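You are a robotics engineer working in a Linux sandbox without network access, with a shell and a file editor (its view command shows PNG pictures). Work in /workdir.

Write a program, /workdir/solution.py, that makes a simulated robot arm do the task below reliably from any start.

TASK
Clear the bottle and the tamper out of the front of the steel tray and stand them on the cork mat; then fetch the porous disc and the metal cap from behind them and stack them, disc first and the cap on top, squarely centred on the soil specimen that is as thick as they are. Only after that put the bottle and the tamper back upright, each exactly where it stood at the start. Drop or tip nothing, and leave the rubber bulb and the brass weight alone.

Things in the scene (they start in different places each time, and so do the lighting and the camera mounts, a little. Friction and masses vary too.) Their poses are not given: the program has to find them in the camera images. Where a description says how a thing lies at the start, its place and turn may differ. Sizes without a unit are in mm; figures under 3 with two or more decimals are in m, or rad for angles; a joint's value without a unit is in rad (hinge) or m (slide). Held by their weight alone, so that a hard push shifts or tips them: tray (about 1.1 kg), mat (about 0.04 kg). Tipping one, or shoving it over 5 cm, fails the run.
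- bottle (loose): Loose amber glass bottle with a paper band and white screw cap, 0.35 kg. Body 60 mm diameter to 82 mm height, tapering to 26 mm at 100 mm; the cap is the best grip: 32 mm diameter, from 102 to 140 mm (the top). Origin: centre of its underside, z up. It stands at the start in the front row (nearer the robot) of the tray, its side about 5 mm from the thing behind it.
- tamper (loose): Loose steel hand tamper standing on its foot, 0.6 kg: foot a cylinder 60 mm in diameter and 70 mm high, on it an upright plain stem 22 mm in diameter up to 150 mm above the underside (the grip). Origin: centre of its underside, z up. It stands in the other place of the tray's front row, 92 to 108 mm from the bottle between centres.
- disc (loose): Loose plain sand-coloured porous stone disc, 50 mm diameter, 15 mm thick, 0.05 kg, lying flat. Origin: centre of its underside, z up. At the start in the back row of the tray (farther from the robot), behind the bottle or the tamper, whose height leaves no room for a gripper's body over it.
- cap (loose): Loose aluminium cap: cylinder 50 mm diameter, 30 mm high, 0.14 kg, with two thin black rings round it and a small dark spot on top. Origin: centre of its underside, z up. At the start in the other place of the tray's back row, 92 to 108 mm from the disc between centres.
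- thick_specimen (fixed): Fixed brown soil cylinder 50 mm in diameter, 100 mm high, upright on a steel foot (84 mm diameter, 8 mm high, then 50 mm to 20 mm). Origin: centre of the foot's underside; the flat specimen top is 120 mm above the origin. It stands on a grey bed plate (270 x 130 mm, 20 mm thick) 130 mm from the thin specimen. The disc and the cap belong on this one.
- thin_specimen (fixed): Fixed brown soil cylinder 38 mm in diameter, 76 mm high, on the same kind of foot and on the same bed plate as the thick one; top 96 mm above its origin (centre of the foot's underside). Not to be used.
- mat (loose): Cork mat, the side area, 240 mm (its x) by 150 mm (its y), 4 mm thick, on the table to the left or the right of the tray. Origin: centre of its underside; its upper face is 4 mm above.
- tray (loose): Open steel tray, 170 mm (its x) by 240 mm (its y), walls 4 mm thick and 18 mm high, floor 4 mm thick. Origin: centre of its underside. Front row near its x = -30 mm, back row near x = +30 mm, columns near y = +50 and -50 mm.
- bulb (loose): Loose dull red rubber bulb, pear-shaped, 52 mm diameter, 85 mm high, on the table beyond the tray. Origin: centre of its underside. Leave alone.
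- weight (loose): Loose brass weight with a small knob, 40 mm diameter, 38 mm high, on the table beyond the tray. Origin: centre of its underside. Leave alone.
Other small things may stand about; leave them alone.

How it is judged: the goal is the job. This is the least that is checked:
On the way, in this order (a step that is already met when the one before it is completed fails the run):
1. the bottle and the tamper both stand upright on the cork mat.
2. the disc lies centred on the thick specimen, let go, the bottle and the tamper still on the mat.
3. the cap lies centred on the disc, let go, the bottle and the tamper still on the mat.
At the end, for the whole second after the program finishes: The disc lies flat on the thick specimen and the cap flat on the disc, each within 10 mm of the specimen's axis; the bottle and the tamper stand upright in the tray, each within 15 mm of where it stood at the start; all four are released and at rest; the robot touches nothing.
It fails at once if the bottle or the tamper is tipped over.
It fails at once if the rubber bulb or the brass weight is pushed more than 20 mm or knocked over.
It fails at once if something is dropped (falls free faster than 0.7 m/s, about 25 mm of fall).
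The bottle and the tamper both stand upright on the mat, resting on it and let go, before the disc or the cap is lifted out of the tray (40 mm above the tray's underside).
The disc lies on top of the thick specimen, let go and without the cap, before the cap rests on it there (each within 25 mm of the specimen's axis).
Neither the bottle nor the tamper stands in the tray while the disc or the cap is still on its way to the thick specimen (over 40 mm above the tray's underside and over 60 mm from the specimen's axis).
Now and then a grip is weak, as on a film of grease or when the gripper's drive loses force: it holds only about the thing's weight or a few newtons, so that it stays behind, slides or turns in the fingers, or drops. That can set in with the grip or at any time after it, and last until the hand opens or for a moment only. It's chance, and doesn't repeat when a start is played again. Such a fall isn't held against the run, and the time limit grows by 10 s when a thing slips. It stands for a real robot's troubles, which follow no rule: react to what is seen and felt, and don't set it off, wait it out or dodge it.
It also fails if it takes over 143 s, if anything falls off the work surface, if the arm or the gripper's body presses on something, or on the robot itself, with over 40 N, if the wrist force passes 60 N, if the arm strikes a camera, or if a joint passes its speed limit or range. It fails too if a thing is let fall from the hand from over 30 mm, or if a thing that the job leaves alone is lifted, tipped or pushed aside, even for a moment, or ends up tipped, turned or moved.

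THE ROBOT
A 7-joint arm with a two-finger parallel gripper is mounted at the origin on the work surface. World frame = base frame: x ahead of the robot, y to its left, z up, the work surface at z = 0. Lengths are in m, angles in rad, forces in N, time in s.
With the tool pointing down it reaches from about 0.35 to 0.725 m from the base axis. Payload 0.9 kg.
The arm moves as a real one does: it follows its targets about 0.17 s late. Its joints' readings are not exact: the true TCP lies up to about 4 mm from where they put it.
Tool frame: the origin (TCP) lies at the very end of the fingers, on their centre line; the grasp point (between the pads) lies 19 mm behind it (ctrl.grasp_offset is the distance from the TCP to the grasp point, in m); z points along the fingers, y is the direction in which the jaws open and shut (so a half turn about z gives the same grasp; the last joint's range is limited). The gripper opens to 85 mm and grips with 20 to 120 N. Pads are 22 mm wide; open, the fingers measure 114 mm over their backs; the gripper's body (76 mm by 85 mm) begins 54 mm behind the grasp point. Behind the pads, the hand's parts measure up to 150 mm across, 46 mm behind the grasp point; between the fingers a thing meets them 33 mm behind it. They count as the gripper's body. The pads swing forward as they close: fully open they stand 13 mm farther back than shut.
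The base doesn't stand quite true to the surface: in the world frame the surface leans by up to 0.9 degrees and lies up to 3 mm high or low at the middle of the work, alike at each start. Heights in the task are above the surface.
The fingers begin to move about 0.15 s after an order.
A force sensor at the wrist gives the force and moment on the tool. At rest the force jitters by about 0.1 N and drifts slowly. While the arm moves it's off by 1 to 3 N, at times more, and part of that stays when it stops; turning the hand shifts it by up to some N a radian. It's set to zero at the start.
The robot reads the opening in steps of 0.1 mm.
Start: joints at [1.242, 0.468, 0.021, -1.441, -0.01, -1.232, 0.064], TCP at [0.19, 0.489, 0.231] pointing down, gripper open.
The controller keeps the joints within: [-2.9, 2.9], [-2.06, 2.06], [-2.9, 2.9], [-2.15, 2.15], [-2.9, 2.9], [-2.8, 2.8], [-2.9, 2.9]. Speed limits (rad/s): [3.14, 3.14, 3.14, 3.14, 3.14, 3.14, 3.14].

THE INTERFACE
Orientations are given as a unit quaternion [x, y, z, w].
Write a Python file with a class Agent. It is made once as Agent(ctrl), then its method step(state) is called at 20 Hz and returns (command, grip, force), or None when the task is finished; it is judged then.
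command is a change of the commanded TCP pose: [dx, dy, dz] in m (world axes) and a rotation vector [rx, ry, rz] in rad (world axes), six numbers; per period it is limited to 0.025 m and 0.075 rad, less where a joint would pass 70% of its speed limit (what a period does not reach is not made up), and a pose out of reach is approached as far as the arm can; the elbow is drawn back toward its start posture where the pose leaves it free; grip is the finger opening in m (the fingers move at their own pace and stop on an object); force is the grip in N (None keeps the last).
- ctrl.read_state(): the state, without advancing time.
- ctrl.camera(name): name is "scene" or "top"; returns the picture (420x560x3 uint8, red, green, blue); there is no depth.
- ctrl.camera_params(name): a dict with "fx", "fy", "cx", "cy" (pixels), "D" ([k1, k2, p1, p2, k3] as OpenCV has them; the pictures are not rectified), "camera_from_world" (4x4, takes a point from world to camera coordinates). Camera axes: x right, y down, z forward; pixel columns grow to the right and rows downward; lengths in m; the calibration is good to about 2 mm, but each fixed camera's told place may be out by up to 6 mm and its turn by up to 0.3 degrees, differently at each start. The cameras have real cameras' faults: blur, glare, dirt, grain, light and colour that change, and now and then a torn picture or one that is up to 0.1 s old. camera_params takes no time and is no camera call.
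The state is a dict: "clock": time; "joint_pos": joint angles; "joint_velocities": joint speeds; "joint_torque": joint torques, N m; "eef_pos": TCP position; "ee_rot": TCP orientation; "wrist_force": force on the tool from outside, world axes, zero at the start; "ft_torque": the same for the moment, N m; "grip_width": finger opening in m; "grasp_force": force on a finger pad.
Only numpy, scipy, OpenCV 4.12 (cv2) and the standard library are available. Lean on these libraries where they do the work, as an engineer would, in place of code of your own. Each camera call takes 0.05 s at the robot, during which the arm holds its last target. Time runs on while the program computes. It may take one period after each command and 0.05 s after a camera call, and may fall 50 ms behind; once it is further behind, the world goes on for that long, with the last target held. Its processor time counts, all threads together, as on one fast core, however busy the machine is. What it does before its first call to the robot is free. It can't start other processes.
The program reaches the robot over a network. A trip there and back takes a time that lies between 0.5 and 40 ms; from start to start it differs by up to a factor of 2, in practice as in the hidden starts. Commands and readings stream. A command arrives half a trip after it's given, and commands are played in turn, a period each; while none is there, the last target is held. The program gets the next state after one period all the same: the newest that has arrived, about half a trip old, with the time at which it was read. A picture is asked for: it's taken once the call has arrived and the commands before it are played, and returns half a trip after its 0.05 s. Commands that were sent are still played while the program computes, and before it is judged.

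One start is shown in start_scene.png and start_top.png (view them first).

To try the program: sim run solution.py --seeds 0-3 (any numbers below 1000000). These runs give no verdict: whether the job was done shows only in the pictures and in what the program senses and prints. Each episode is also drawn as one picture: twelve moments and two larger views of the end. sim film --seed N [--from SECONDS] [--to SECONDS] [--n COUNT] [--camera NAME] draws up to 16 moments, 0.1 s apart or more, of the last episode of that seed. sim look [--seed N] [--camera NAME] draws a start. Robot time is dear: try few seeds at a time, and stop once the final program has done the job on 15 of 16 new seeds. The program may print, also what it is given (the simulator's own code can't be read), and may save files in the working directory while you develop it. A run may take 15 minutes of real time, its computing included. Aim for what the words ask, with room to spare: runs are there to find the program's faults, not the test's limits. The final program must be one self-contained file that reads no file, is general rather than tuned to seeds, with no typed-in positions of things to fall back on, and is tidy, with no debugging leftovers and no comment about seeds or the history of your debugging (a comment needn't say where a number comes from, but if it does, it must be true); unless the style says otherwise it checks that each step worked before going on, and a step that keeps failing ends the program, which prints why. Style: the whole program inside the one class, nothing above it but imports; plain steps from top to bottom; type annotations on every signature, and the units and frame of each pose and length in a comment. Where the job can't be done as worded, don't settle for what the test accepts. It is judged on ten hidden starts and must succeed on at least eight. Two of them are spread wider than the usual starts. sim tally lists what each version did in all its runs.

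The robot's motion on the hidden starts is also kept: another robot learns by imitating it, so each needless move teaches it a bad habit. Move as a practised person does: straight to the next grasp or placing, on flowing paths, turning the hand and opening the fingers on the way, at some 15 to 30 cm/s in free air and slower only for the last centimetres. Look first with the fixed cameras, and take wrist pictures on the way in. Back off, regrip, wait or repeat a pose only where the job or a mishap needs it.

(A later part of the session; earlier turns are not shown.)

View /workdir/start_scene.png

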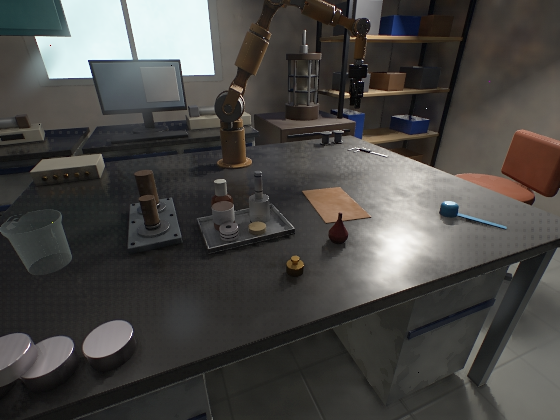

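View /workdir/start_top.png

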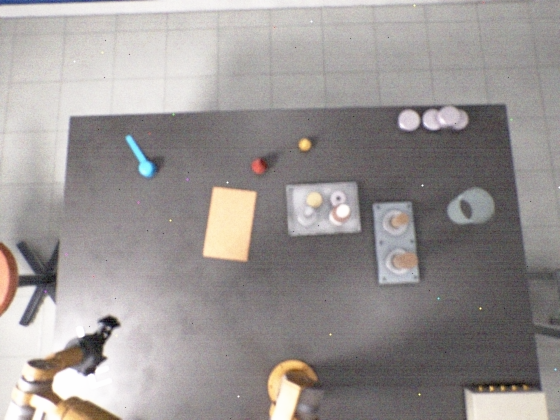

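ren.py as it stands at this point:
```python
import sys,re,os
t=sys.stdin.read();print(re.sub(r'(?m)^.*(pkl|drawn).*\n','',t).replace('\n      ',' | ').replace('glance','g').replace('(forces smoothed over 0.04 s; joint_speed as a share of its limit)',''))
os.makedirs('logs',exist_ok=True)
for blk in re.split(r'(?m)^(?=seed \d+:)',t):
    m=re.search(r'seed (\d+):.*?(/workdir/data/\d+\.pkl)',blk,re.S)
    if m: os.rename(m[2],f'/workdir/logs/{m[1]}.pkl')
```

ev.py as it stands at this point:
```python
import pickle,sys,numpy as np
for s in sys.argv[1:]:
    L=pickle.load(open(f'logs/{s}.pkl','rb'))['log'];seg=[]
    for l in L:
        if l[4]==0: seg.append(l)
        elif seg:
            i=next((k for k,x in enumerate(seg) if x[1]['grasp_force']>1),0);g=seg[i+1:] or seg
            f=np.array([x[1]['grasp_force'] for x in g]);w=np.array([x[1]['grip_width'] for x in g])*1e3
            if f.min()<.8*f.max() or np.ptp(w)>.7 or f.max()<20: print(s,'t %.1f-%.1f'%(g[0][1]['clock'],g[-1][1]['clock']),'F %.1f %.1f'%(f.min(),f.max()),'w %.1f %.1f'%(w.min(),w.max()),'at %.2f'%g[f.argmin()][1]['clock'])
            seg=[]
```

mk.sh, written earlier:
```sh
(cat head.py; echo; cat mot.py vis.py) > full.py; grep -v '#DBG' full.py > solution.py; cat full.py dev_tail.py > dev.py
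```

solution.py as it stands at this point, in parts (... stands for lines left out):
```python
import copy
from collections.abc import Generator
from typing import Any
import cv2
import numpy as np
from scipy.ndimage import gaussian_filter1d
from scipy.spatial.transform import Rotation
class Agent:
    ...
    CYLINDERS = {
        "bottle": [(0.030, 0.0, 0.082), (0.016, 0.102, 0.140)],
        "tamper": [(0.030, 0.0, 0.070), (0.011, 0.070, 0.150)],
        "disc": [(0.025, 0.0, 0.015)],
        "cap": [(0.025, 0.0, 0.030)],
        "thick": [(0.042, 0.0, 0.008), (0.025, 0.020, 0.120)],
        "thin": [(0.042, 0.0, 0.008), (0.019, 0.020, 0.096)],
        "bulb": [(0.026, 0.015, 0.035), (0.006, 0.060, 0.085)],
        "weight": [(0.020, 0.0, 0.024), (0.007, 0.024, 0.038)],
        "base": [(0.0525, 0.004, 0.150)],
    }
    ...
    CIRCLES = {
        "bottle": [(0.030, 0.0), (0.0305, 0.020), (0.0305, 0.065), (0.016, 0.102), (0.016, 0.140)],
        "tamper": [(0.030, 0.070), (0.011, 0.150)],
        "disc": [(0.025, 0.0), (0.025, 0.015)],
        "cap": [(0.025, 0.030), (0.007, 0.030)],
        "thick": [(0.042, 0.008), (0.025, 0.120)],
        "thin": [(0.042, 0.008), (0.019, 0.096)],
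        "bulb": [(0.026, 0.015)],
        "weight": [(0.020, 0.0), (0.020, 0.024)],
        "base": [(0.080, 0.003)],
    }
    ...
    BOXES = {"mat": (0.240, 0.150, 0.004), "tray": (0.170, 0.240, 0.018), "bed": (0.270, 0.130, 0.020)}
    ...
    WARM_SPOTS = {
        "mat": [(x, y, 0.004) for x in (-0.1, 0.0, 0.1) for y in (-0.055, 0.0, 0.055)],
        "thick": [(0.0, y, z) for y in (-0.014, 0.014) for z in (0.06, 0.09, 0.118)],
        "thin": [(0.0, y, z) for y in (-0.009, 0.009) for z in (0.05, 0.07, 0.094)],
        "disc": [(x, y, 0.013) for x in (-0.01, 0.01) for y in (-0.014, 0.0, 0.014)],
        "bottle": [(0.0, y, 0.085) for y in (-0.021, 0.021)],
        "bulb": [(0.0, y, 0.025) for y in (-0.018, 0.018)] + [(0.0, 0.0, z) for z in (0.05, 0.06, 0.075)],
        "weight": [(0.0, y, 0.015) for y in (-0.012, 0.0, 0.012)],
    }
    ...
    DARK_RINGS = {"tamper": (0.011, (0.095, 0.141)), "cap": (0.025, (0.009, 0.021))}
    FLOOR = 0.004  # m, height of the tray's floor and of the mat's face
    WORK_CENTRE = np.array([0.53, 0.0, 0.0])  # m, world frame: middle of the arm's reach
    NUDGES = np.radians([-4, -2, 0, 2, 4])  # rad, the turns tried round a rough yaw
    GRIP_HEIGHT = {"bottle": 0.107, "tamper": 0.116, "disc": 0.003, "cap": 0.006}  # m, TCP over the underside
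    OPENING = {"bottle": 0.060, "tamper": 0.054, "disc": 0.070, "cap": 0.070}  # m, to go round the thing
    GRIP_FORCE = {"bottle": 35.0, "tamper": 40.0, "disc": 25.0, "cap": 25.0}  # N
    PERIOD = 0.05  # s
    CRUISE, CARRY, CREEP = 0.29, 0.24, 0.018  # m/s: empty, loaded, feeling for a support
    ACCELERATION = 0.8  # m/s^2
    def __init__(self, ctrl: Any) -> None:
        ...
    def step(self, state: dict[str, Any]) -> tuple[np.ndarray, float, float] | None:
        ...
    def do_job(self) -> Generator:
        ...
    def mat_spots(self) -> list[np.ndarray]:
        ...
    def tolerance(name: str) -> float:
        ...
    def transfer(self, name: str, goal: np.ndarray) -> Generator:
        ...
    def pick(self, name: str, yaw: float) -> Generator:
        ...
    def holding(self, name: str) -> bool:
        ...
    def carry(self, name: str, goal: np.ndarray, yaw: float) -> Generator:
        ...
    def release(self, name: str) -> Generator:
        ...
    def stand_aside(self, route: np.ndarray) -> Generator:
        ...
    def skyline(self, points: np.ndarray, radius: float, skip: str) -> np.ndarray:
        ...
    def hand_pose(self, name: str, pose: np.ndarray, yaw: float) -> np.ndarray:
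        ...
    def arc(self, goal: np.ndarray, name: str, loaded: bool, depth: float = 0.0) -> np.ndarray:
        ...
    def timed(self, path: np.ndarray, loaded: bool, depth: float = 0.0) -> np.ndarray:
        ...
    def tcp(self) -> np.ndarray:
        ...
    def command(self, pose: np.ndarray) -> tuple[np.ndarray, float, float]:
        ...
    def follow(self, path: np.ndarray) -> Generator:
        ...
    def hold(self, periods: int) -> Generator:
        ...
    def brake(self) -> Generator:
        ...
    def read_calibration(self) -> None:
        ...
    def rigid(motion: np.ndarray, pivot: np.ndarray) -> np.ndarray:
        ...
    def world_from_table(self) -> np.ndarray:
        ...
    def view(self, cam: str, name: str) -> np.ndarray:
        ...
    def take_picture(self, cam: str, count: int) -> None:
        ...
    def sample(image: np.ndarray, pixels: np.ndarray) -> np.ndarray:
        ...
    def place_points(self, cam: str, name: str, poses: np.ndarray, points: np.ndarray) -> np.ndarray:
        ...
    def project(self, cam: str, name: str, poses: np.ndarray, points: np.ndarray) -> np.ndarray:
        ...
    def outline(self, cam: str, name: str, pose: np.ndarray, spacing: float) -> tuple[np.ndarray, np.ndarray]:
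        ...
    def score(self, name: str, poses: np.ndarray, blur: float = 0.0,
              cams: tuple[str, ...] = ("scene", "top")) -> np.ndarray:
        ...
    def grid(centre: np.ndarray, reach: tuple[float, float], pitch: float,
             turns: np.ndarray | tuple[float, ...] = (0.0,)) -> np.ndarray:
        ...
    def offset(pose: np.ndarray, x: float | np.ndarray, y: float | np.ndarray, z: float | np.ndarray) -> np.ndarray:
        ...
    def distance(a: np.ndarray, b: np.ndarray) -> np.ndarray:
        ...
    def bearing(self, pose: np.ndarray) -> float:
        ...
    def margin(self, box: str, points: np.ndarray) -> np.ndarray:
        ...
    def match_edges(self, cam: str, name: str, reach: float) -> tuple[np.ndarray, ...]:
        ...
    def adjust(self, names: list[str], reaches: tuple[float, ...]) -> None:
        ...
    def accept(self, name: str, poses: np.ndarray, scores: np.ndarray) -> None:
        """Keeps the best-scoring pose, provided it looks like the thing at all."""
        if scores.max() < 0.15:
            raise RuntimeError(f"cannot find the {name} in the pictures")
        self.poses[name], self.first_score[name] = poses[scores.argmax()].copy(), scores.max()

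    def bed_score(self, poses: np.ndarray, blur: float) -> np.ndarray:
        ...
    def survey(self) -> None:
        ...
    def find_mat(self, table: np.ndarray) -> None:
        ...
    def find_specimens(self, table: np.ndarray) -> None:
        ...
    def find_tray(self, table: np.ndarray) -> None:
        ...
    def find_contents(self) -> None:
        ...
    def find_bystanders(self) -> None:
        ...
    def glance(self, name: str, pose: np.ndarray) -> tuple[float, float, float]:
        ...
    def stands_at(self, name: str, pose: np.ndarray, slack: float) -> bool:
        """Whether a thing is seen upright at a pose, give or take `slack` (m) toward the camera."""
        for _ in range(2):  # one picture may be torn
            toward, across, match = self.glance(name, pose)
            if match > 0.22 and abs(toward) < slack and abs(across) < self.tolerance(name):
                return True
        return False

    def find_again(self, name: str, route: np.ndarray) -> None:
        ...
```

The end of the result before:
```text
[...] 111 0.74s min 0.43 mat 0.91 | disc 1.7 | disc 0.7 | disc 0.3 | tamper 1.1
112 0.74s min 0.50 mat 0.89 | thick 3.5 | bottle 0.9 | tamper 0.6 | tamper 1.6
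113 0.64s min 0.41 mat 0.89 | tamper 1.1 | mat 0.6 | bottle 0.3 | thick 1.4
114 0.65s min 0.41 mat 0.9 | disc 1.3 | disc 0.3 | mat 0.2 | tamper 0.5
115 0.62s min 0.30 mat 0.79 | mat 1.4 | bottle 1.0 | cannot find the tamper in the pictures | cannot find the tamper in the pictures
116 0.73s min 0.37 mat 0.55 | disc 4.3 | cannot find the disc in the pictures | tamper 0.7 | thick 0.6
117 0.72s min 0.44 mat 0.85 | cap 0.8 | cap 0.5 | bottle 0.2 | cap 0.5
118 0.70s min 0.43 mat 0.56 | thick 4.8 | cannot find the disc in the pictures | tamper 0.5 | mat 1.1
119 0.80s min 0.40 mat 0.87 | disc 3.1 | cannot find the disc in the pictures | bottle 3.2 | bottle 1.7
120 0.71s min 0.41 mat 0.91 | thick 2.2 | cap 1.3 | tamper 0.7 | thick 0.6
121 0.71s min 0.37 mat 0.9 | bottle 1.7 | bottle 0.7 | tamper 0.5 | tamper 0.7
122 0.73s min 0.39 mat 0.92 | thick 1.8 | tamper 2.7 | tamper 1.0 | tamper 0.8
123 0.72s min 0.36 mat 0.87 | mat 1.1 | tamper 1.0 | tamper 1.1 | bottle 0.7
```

```bash
cd /workdir; sed -i 's/if scores.max() < 0.15:/if scores.max() < (0.2 if name in self.BOXES else 0.05):/; s/if match > 0.22 and abs(toward) < slack and/if match > least and abs(toward) < slack and/; s/^        for _ in range(2):  # one picture may be torn/        least = min(0.22, 0.45 * self.first_score[name])\n&/' vis.py; sh mk.sh; sim run dev.py --seeds 5,115,118,111 | python3 ren.py; python3 ev.py 5 115 118 111; sed -n 1,300p solution.py; awk 'length>120' solution.py
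```

```text
seed 5: ran (44.01 s, 0.66 s of it while the program computed)
  peaks : {'wrist_N': 22.79, 'joint_speed': 0.21}
  printed: | touch tamper -1.0 16.2 [-26. -26.] | g tamper [-1. -2.] 0.25 | touch bottle 1.0 8.3 [-26. -26.] | g bottle [-4. -2.] 0.44 | g disc [-5.  0.] 0.39 | touch disc 1.6 8.4 [-38. -38.] | g disc [ 0. -1.] 0.39 | g cap [ 4. -2.] 0.21 | touch cap 1.7 6.9 [-38. -38.] | g cap [ 1. -2.] 0.27 | g bottle [-12.  -2.] 0.49 | touch bottle 1.3 10.9 [-26. -26.] | g bottle [-2.  1.] 0.5 | g tamper [-1. -1.] 0.18 | touch tamper 1.0 8.3 [-26. -26.] | g tamper [ 6. -1.] 0.16
    Done.
    FINAL cap [0. 0.] 0.54 disc [-1.5  4.5] 0.24 bottle [-0.5  2. ] 0.62 tamper [ 4.  -2.5] 0.27 r_thick 0.663
seed 115: ran (43.29 s, 0.78 s of it while the program computed)
  peaks : {'wrist_N': 12.54, 'joint_speed': 0.22}
  printed: | touch tamper -0.8 6.1 [-34. -34.] | g tamper [5. 1.] 0.58 | touch bottle 1.1 5.8 [-34. -34.] | g bottle [2. 2.] 0.59 | g disc [-9. -3.] 0.67 | touch disc 1.4 5.7 [-15. -15.] | g disc [-4. -1.] 0.68 | g cap [-6. -2.] 0.57 | touch cap 1.7 7.1 [-15. -15.] | g cap [-3. -2.] 0.63 | g bottle [-13.  -2.] 0.67 | touch bottle 1.2 6.3 [-34. -34.] | g bottle [-1.  0.] 0.69 | g tamper [-1. -1.] 0.41 | touch tamper 0.6 11.0 [-34. -34.] | g tamper [ 2. -1.] 0.46
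    Done.
    FINAL cap [-2.5 -2. ] 0.77 disc [-2.5 -2.5] 0.25 bottle [-1.5  0.5] 0.73 tamper [ 1.5 -1.5] 0.45 r_thick 0.691
seed 118: ran (43.14 s, 0.84 s of it while the program computed)
  peaks : {'wrist_N': 18.09, 'joint_speed': 0.25}
  printed: | touch bottle -1.1 12.3 [-9. -9.] | g bottle [ 5. -1.] 0.64 | touch tamper -0.5 9.8 [-9. -9.] | g tamper [ 9. -3.] 0.6 | g disc [-10.  -1.] 0.49 | touch disc 2.8 10.8 [12. 12.] | g disc [-3. -1.] 0.49 | g cap [ 0. -4.] 0.6 | touch cap 2.5 9.4 [12. 12.] | g cap [-2.  0.] 0.46 | g tamper [ 2. -2.] 0.56 | touch tamper 2.3 14.7 [-9. -9.] | g tamper [ 3. -1.] 0.58 | g bottle [-1. -3.] 0.71 | touch bottle 1.4 13.9 [-9. -9.] | g bottle [ 3. -1.] 0.74
    Done.
    FINAL cap [-1.5  0. ] 0.73 disc [ 1.  -1.5] 0.30 bottle [ 3.  -1.5] 0.78 tamper [ 3.  -2.5] 0.51 r_thick 0.550
seed 111: ran (45.73 s, 0.82 s of it while the program computed)
  peaks : {'wrist_N': 20.96, 'joint_speed': 0.27}
  printed: | touch bottle -1.2 9.0 [-18. -18.] | g bottle [-5. -3.] 0.68 | touch tamper 0.8 11.5 [-18. -18.] | g tamper [-4. -2.] 0.51 | g disc [-4. -4.] 0.65 | touch disc 2.3 10.5 [-34. -34.] | g disc [2. 2.] 0.68 | g cap [-8. -1.] 0.45 | touch cap 0.7 3.6 [-44. -34.] | g cap [ 2. -2.] 0.38 | g tamper [-4. -2.] 0.44 | touch tamper 0.9 7.8 [-18. -18.] | g tamper [ 2. -2.] 0.5 | g bottle [-2. -4.] 0.62 | touch bottle 1.7 16.2 [-18. -18.] | g bottle [0. 0.] 0.65
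    Done.
    FINAL cap [ 1.5 -0.5] 0.62 disc [-5.5 -3. ] 0.36 bottle [ 1.  -0.5] 0.72 tamper [ 1.  -0.5] 0.52 r_thick 0.464
4 run

111 t 25.1-28.7 F 16.1 27.0 w 49.0 49.2 at 28.71
import copy
from collections.abc import Generator
from typing import Any

import cv2
import numpy as np
from scipy.ndimage import gaussian_filter1d
from scipy.spatial.transform import Rotation


class Agent:
    """Clears the tray, stacks disc and cap on the thick specimen and refills the tray.

    Units are m, rad, s and N throughout; "px" marks pixels of the undistorted pictures.
    The world frame is the robot's base frame. The table frame is the world frame leaned and
    raised a little, so that the work surface is its z = 0. Everything is in the table frame
    unless a comment says otherwise. A "pose" is [x, y, z, yaw] (m, m, m, rad): of the centre of
    a thing's underside, or of the TCP pointing down, with the jaws along y at yaw 0.
    """

    # Round things as stacks of (radius, bottom, top), m, in the thing's own frame.
    CYLINDERS = {
        "bottle": [(0.030, 0.0, 0.082), (0.016, 0.102, 0.140)],
        "tamper": [(0.030, 0.0, 0.070), (0.011, 0.070, 0.150)],
        "disc": [(0.025, 0.0, 0.015)],
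        "cap": [(0.025, 0.0, 0.030)],
        "thick": [(0.042, 0.0, 0.008), (0.025, 0.020, 0.120)],
        "thin": [(0.042, 0.0, 0.008), (0.019, 0.020, 0.096)],
        "bulb": [(0.026, 0.015, 0.035), (0.006, 0.060, 0.085)],
        "weight": [(0.020, 0.0, 0.024), (0.007, 0.024, 0.038)],
        "base": [(0.0525, 0.004, 0.150)],
    }
    # The circles that show as edges on them: (radius, height), m, in the thing's own frame.
    CIRCLES = {
        "bottle": [(0.030, 0.0), (0.0305, 0.020), (0.0305, 0.065), (0.016, 0.102), (0.016, 0.140)],
        "tamper": [(0.030, 0.070), (0.011, 0.150)],
        "disc": [(0.025, 0.0), (0.025, 0.015)],
        "cap": [(0.025, 0.030), (0.007, 0.030)],
        "thick": [(0.042, 0.008), (0.025, 0.120)],
        "thin": [(0.042, 0.008), (0.019, 0.096)],
        "bulb": [(0.026, 0.015)],
        "weight": [(0.020, 0.0), (0.020, 0.024)],
        "base": [(0.080, 0.003)],
    }
    # Flat things as (length in x, length in y, height), m, in the thing's own frame.
    BOXES = {"mat": (0.240, 0.150, 0.004), "tray": (0.170, 0.240, 0.018), "bed": (0.270, 0.130, 0.020)}
    # Points that look brown or yellow on a thing, m, in the thing's own frame.
    WARM_SPOTS = {
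        "mat": [(x, y, 0.004) for x in (-0.1, 0.0, 0.1) for y in (-0.055, 0.0, 0.055)],
        "thick": [(0.0, y, z) for y in (-0.014, 0.014) for z in (0.06, 0.09, 0.118)],
        "thin": [(0.0, y, z) for y in (-0.009, 0.009) for z in (0.05, 0.07, 0.094)],
        "disc": [(x, y, 0.013) for x in (-0.01, 0.01) for y in (-0.014, 0.0, 0.014)],
        "bottle": [(0.0, y, 0.085) for y in (-0.021, 0.021)],
        "bulb": [(0.0, y, 0.025) for y in (-0.018, 0.018)] + [(0.0, 0.0, z) for z in (0.05, 0.06, 0.075)],
        "weight": [(0.0, y, 0.015) for y in (-0.012, 0.0, 0.012)],
    }
    # Dark rings, which show where grey on grey does not: (radius, heights), m, in the thing's own frame.
    DARK_RINGS = {"tamper": (0.011, (0.095, 0.141)), "cap": (0.025, (0.009, 0.021))}
    FLOOR = 0.004  # m, height of the tray's floor and of the mat's face
    WORK_CENTRE = np.array([0.53, 0.0, 0.0])  # m, world frame: middle of the arm's reach
    NUDGES = np.radians([-4, -2, 0, 2, 4])  # rad, the turns tried round a rough yaw
    GRIP_HEIGHT = {"bottle": 0.107, "tamper": 0.116, "disc": 0.003, "cap": 0.006}  # m, TCP over the underside
    OPENING = {"bottle": 0.060, "tamper": 0.054, "disc": 0.070, "cap": 0.070}  # m, to go round the thing
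    GRIP_FORCE = {"bottle": 35.0, "tamper": 40.0, "disc": 25.0, "cap": 25.0}  # N
    PERIOD = 0.05  # s
    CRUISE, CARRY, CREEP = 0.29, 0.24, 0.018  # m/s: empty, loaded, feeling for a support
    ACCELERATION = 0.8  # m/s^2

    def __init__(self, ctrl: Any) -> None:
        self.ctrl = ctrl
        self.state: dict[str, Any] = {}
        self.poses: dict[str, np.ndarray] = {}  # the pose of each thing found so far
        self.first_score: dict[str, float] = {}  # how well each matched when it was first found
        self.target = np.zeros(4)  # the TCP pose last commanded
        self.sent = (np.zeros(3), Rotation.identity())  # the same in the world frame (m)
        self.opening, self.force = 0.085, 30.0  # the gripper's orders (m, N)
        self.job = self.do_job()

    def step(self, state: dict[str, Any]) -> tuple[np.ndarray, float, float] | None:
        """Runs the job, a generator of commands, for one period."""
        self.state = state
        try:
            return next(self.job, None)
        except RuntimeError as reason:
            print(f"Giving up: {reason}.")
            return None

    # ------------------------------------------------------------------ the job

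    def do_job(self) -> Generator:
        # 1. Look.
        self.survey()
        self.sent = (np.array(self.state["eef_pos"]), Rotation.from_quat(self.state["ee_rot"]))
        self.target = np.append(self.tcp(), self.sent[1].as_euler("xyz")[2])
        near, far = sorted(("bottle", "tamper"), key=lambda name: self.margin("mat", self.poses[name]))
        homes = {name: self.poses[name].copy() for name in (near, far)}

        # 2. Clear the front row onto the mat, so that neither thing has to pass the other.
        spots = sorted(self.mat_spots(), key=lambda spot: -self.distance(spot, homes[far]))
        yield from self.transfer(near, spots[0])
        yield from self.transfer(far, spots[1])

        # 3. Stack the disc, then the cap, on the thick specimen (heights in m over its foot).
        yield from self.transfer("disc", self.offset(self.poses["thick"], 0, 0, 0.120))
        yield from self.transfer("cap", self.offset(self.poses["thick"], 0, 0, 0.135))

        # 4. Put the front row back and draw the hand up clear of it.
        yield from self.transfer(far, homes[far])
        yield from self.transfer(near, homes[near])
        yield from self.follow(np.linspace(self.target, self.offset(self.target, 0, 0, 0.07), 30))
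        print("Done.")

    def mat_spots(self) -> list[np.ndarray]:
        """Two poses well inside the mat: a hand apart, in easy reach, and side by side for the scene camera."""
        local = self.grid(np.zeros(4), (0.078, 0.033), 0.0065)  # mat frame
        spots = self.offset(self.poses["mat"], local[:, 0], local[:, 1], self.FLOOR)
        radius = np.hypot(spots[:, 0], spots[:, 1])  # m from the base's axis
        own_cost = (10 * abs(radius - np.clip(radius, 0.38, 0.705)) + 3 * (local ** 2).sum(1)
                    + 2 * np.maximum(self.margin("mat", spots) + 0.05, 0))
        bearing = self.bearing(self.poses["mat"])
        across = spots[:, :2] @ [-np.sin(bearing), np.cos(bearing)]  # m across the line of sight
        cost = own_cost + own_cost[:, None] + np.maximum(0.05 - abs(across - across[:, None]), 0)
        apart = abs(local[:, 0] - local[:, :1])  # m along the mat
        cost += np.where(apart < 0.08, np.inf, 2 * np.maximum(0.1 - apart, 0))
        return [spots[i] for i in np.unravel_index(cost.argmin(), cost.shape)]

    @staticmethod
    def tolerance(name: str) -> float:
        """How far (m) from its goal a thing may be seen and still be left there."""
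        return 0.0055 if name in ("disc", "cap") else 0.0085

    def transfer(self, name: str, goal: np.ndarray) -> Generator:
        """Moves a thing to a goal pose; after a slip or a poor placing, finds it and tries again."""
        # With the jaws across its line of sight, the scene camera sees the thing between the fingers.
        yaw = self.bearing(goal if name in ("disc", "cap") else self.poses["tray"])  # rad
        for _ in range(5):
            origin = self.poses[name]
            if not (yield from self.pick(name, yaw)):
                print(f"No firm grip on the {name}.")
                outcome = "lost"
            else:
                outcome = yield from self.carry(name, goal, yaw)
            yield from self.release(name)
            if outcome == "placed" and self.stands_at(name, goal, 0.0145):
                self.poses[name] = goal
                return
            if outcome == "lost" and self.stands_at(name, origin, 0.0045):
                continue  # it stayed behind

            route = np.array([origin, self.target])
            yield from self.stand_aside(route)
            self.find_again(name, route)
            if np.linalg.norm((self.poses[name] - goal)[:3]) < self.tolerance(name):
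                return
            seat = self.offset(self.poses["thick"], 0, 0, 0.120)  # the disc's pose on the specimen
            if name == "cap" and self.poses[name][2] < seat[2] and not self.stands_at("disc", seat, 0.0085):
                print("The falling cap may have moved the disc.")
                self.find_again("disc", route)
                if np.linalg.norm((self.poses["disc"] - seat)[:3]) > self.tolerance("disc"):
                    yield from self.transfer("disc", seat)
        raise RuntimeError(f"the {name} is not in its place after five tries")

    def pick(self, name: str, yaw: float) -> Generator:
        """Reaches for a thing and closes on it; returns whether the grip is firm and of the right width."""
        grasp = self.hand_pose(name, self.poses[name], yaw)
        if not 0.28 < np.hypot(*grasp[:2]) < 0.77:
            raise RuntimeError(f"the {name} is out of reach")
        if self.distance(grasp, self.target) > 0.001 or abs(grasp[2] - self.target[2]) > 0.001:
            start, free = self.target, self.state["wrist_force"][2]
            for pose in self.timed(self.arc(grasp, name, False), False):
                if self.distance(pose, start) >= min(0.06, self.distance(grasp, start) / 2):
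                    self.opening = self.OPENING[name]
                yield self.command(pose)
                if self.state["wrist_force"][2] - free > 10:
                    print(f"The fingers met something on the way to the {name}.")
                    yield self.command(np.append(self.tcp() + [0, 0, 0.01], pose[3]))
                    return False
            yield from self.hold(1)
        self.opening, self.force = 0.0, self.GRIP_FORCE[name]
        yield from self.hold(4)
        for _ in range(20):
            before = self.state["grip_width"]  # m
            yield from self.hold(1)
            if before < self.OPENING[name] - 0.004 and before - self.state["grip_width"] < 0.0005:
                break
        return self.holding(name) and self.state["grasp_force"] > 0.4 * self.force

    def holding(self, name: str) -> bool:
        """Whether the fingers stand as far apart as the thing is thick."""
        return abs(self.state["grip_width"] - 2 * self.CYLINDERS[name][-1][0]) < 0.005

    def carry(self, name: str, goal: np.ndarray, yaw: float) -> Generator:
        """Carries the held thing to a goal pose and lowers it until it is felt to stand.

        Returns "placed", "lost" if it left the fingers, or "doubtful" if it touched down too high.
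        """
        place = self.hand_pose(name, goal, yaw)
        depth = min(self.GRIP_HEIGHT[name], 0.007)  # m to feel on for; the fingertips never reach the support
        plan = self.timed(self.arc(place, name, True, depth), True, depth)
        loads = []  # N, upward
        aimed = self.margin("mat", goal) < 0  # on the mat a few millimetres do not matter
        wanted, shift = np.zeros(4), np.zeros(4)  # corrections to the TCP pose: as seen, and as eased in so far
        for pose in [*plan, *[plan[-1]] * 6]:
            shift += 0.5 * (wanted - shift)
            yield self.command(pose + shift)
            if not self.holding(name):
                print(f"The {name} slipped out of the fingers.")
                yield from self.brake()
                return "lost"
            loads.append(self.state["wrist_force"][2])
            if self.distance(pose, place) > 0.001 or pose[2] > self.tcp()[2]:
                continue  # not yet coming down on the goal
            height = self.tcp()[2] - place[2]  # m
            if loads[-1] - np.median(loads[-10:]) > (3 if height < 0.01 else 5.5):
                break
            if not aimed and height < 0.016:
                aimed = True
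                expected = goal + np.append(self.tcp() - place[:3] - [0, 0, 0.003], 0)  # pose, as it sinks on
                _, across, match = self.glance(name, expected)
                if match > 0.3 and abs(across) < 0.009:
                    nudge = np.clip(0.8 * across, -0.003, 0.003)  # m; one picture is trusted only so far
                    wanted[:2] = nudge * np.sin(self.bearing(goal)), -nudge * np.cos(self.bearing(goal))
        self.target[2] = self.tcp()[2] + 0.0005  # the arm lags: take back what it has not yet done
        return "placed" if self.target[2] - place[2] < 0.009 else "doubtful"

    def release(self, name: str) -> Generator:
        """Opens the fingers from round a thing."""
        self.opening = self.OPENING[name]
        for _ in range(40):
            yield from self.hold(1)
            if self.state["grip_width"] > self.opening - 0.009:
                return
        raise RuntimeError("the fingers do not open")

    def stand_aside(self, route: np.ndarray) -> Generator:
        """Swings the arm up and past a route (poses), out of both cameras' way."""
        azimuths = np.arctan2(route[:, 1], route[:, 0])  # rad about the base's axis
        azimuth = azimuths.max() + 0.35 if azimuths.mean() > 0 else azimuths.min() - 0.35
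        aside = np.array([0.46 * np.cos(azimuth), 0.46 * np.sin(azimuth), 0.24, self.target[3]])
        above = np.array([*self.target[:2], aside[2], aside[3]])
        clear = np.array([*self.target[:2], max(self.target[2], 0.2), aside[3]])
        u = np.linspace(0, 1, 60)[:, None]
        bend = (1 - u) ** 2 * clear + 2 * u * (1 - u) * above + u ** 2 * aside
        yield from self.follow(np.vstack([np.linspace(self.target, clear, 30), bend]))
        yield from self.hold(2)

    # ------------------------------------------------------------------ paths

    def skyline(self, points: np.ndarray, radius: float, skip: str) -> np.ndarray:
        """The height (m) of the tallest thing but `skip` within a radius (m) of each point or pose."""
        height = np.zeros(len(points))
        for name, pose in self.poses.items():
            if name in self.BOXES:
                outside = self.margin(name, points)
                top = np.where((name == "tray") & (outside < -0.004 - radius), self.FLOOR, self.BOXES[name][2])
                height = np.maximum(height, top * (outside < radius))
            elif name != skip:
                for own, _, top in self.CYLINDERS[name]:
                    height = np.maximum(height, (pose[2] + top) * (self.distance(points, pose) < own + radius))
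        return height

    def hand_pose(self, name: str, pose: np.ndarray, yaw: float) -> np.ndarray:
        """The TCP pose that grips a thing at a pose, turned from `yaw` (rad) only to give the open hand room."""
        half = self.OPENING[name] / 2
        # Corners of the pads, the knuckles and the body: m from the TCP, z up.
        corners = np.array([(0.011, half, 0.0), (0.011, half + 0.0145, 0.0), (0.014, half + 0.024, 0.04),
                            (0.02, 0.075, 0.06), (0.038, 0.043, 0.07)])
        hand = np.vstack([corners * [x, y, 1] for x in (-1, 0, 1) for y in (-1, 1)])
        gaps = np.arange(-0.004, 0.0061, 0.002)  # m
        options = [np.array([*pose[:2], pose[2] + self.GRIP_HEIGHT[name], yaw + turn])
                   for turn in sorted(np.radians(np.arange(-90, 91, 10)), key=abs)]
        rooms = []
        for option in options:
            points = self.offset(option, *hand.T)
            rooms.append(sum((self.skyline(points, gap, name) < points[:, 2]).all() for gap in gaps))
            if rooms[-1] == len(gaps):
                break
        return options[int(np.argmax(rooms))]

    def arc(self, goal: np.ndarray, name: str, loaded: bool, depth: float = 0.0) -> np.ndarray:
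        """TCP poses up, over all that is in the way, and down to `depth` (m) below a goal pose."""
        start, skip = self.target, name if loaded else ""
        u = np.linspace(0, 1, 101)
        path = start + (u * u * (3 - 2 * u))[:, None] * (goal - start)
        # The TCP's least height (m) for the knuckles, the fingers and the load to pass.
        least = np.maximum(self.skyline(path, 0.085, skip) - 0.045, self.skyline(path, 0.055, skip) + 0.014)
        leave, arrive = start[2], goal[2] + 0.02
        if loaded:
            # It moves level only at a height at which the load, however far it slides, does not drag.
            least = np.maximum(least, self.skyline(path, 0.04, skip) + self.GRIP_HEIGHT[name] + 0.014)
            overlap = self.CYLINDERS[name][-1][2] - self.GRIP_HEIGHT[name] + 0.006
            leave, arrive = start[2] + overlap, goal[2] + overlap
        for level in np.arange(0, least.max() + 0.005, 0.005):
            z0, z1 = max(leave, least[0], level), max(arrive, least[-1], level)
            crown = max(z0 + 0.02 * (z0 > start[2]), z1 + 0.02)
            path[:, 2] = crown + (z0 - crown) * (1 - u) ** 3 + (z1 - crown) * u ** 3
            if (path[:, 2] > least - 1e-6).all():
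                break
        return np.vstack([np.linspace(start, path[0], 25), path, np.linspace(path[-1], goal - [0, 0, depth, 0], 40)])
```

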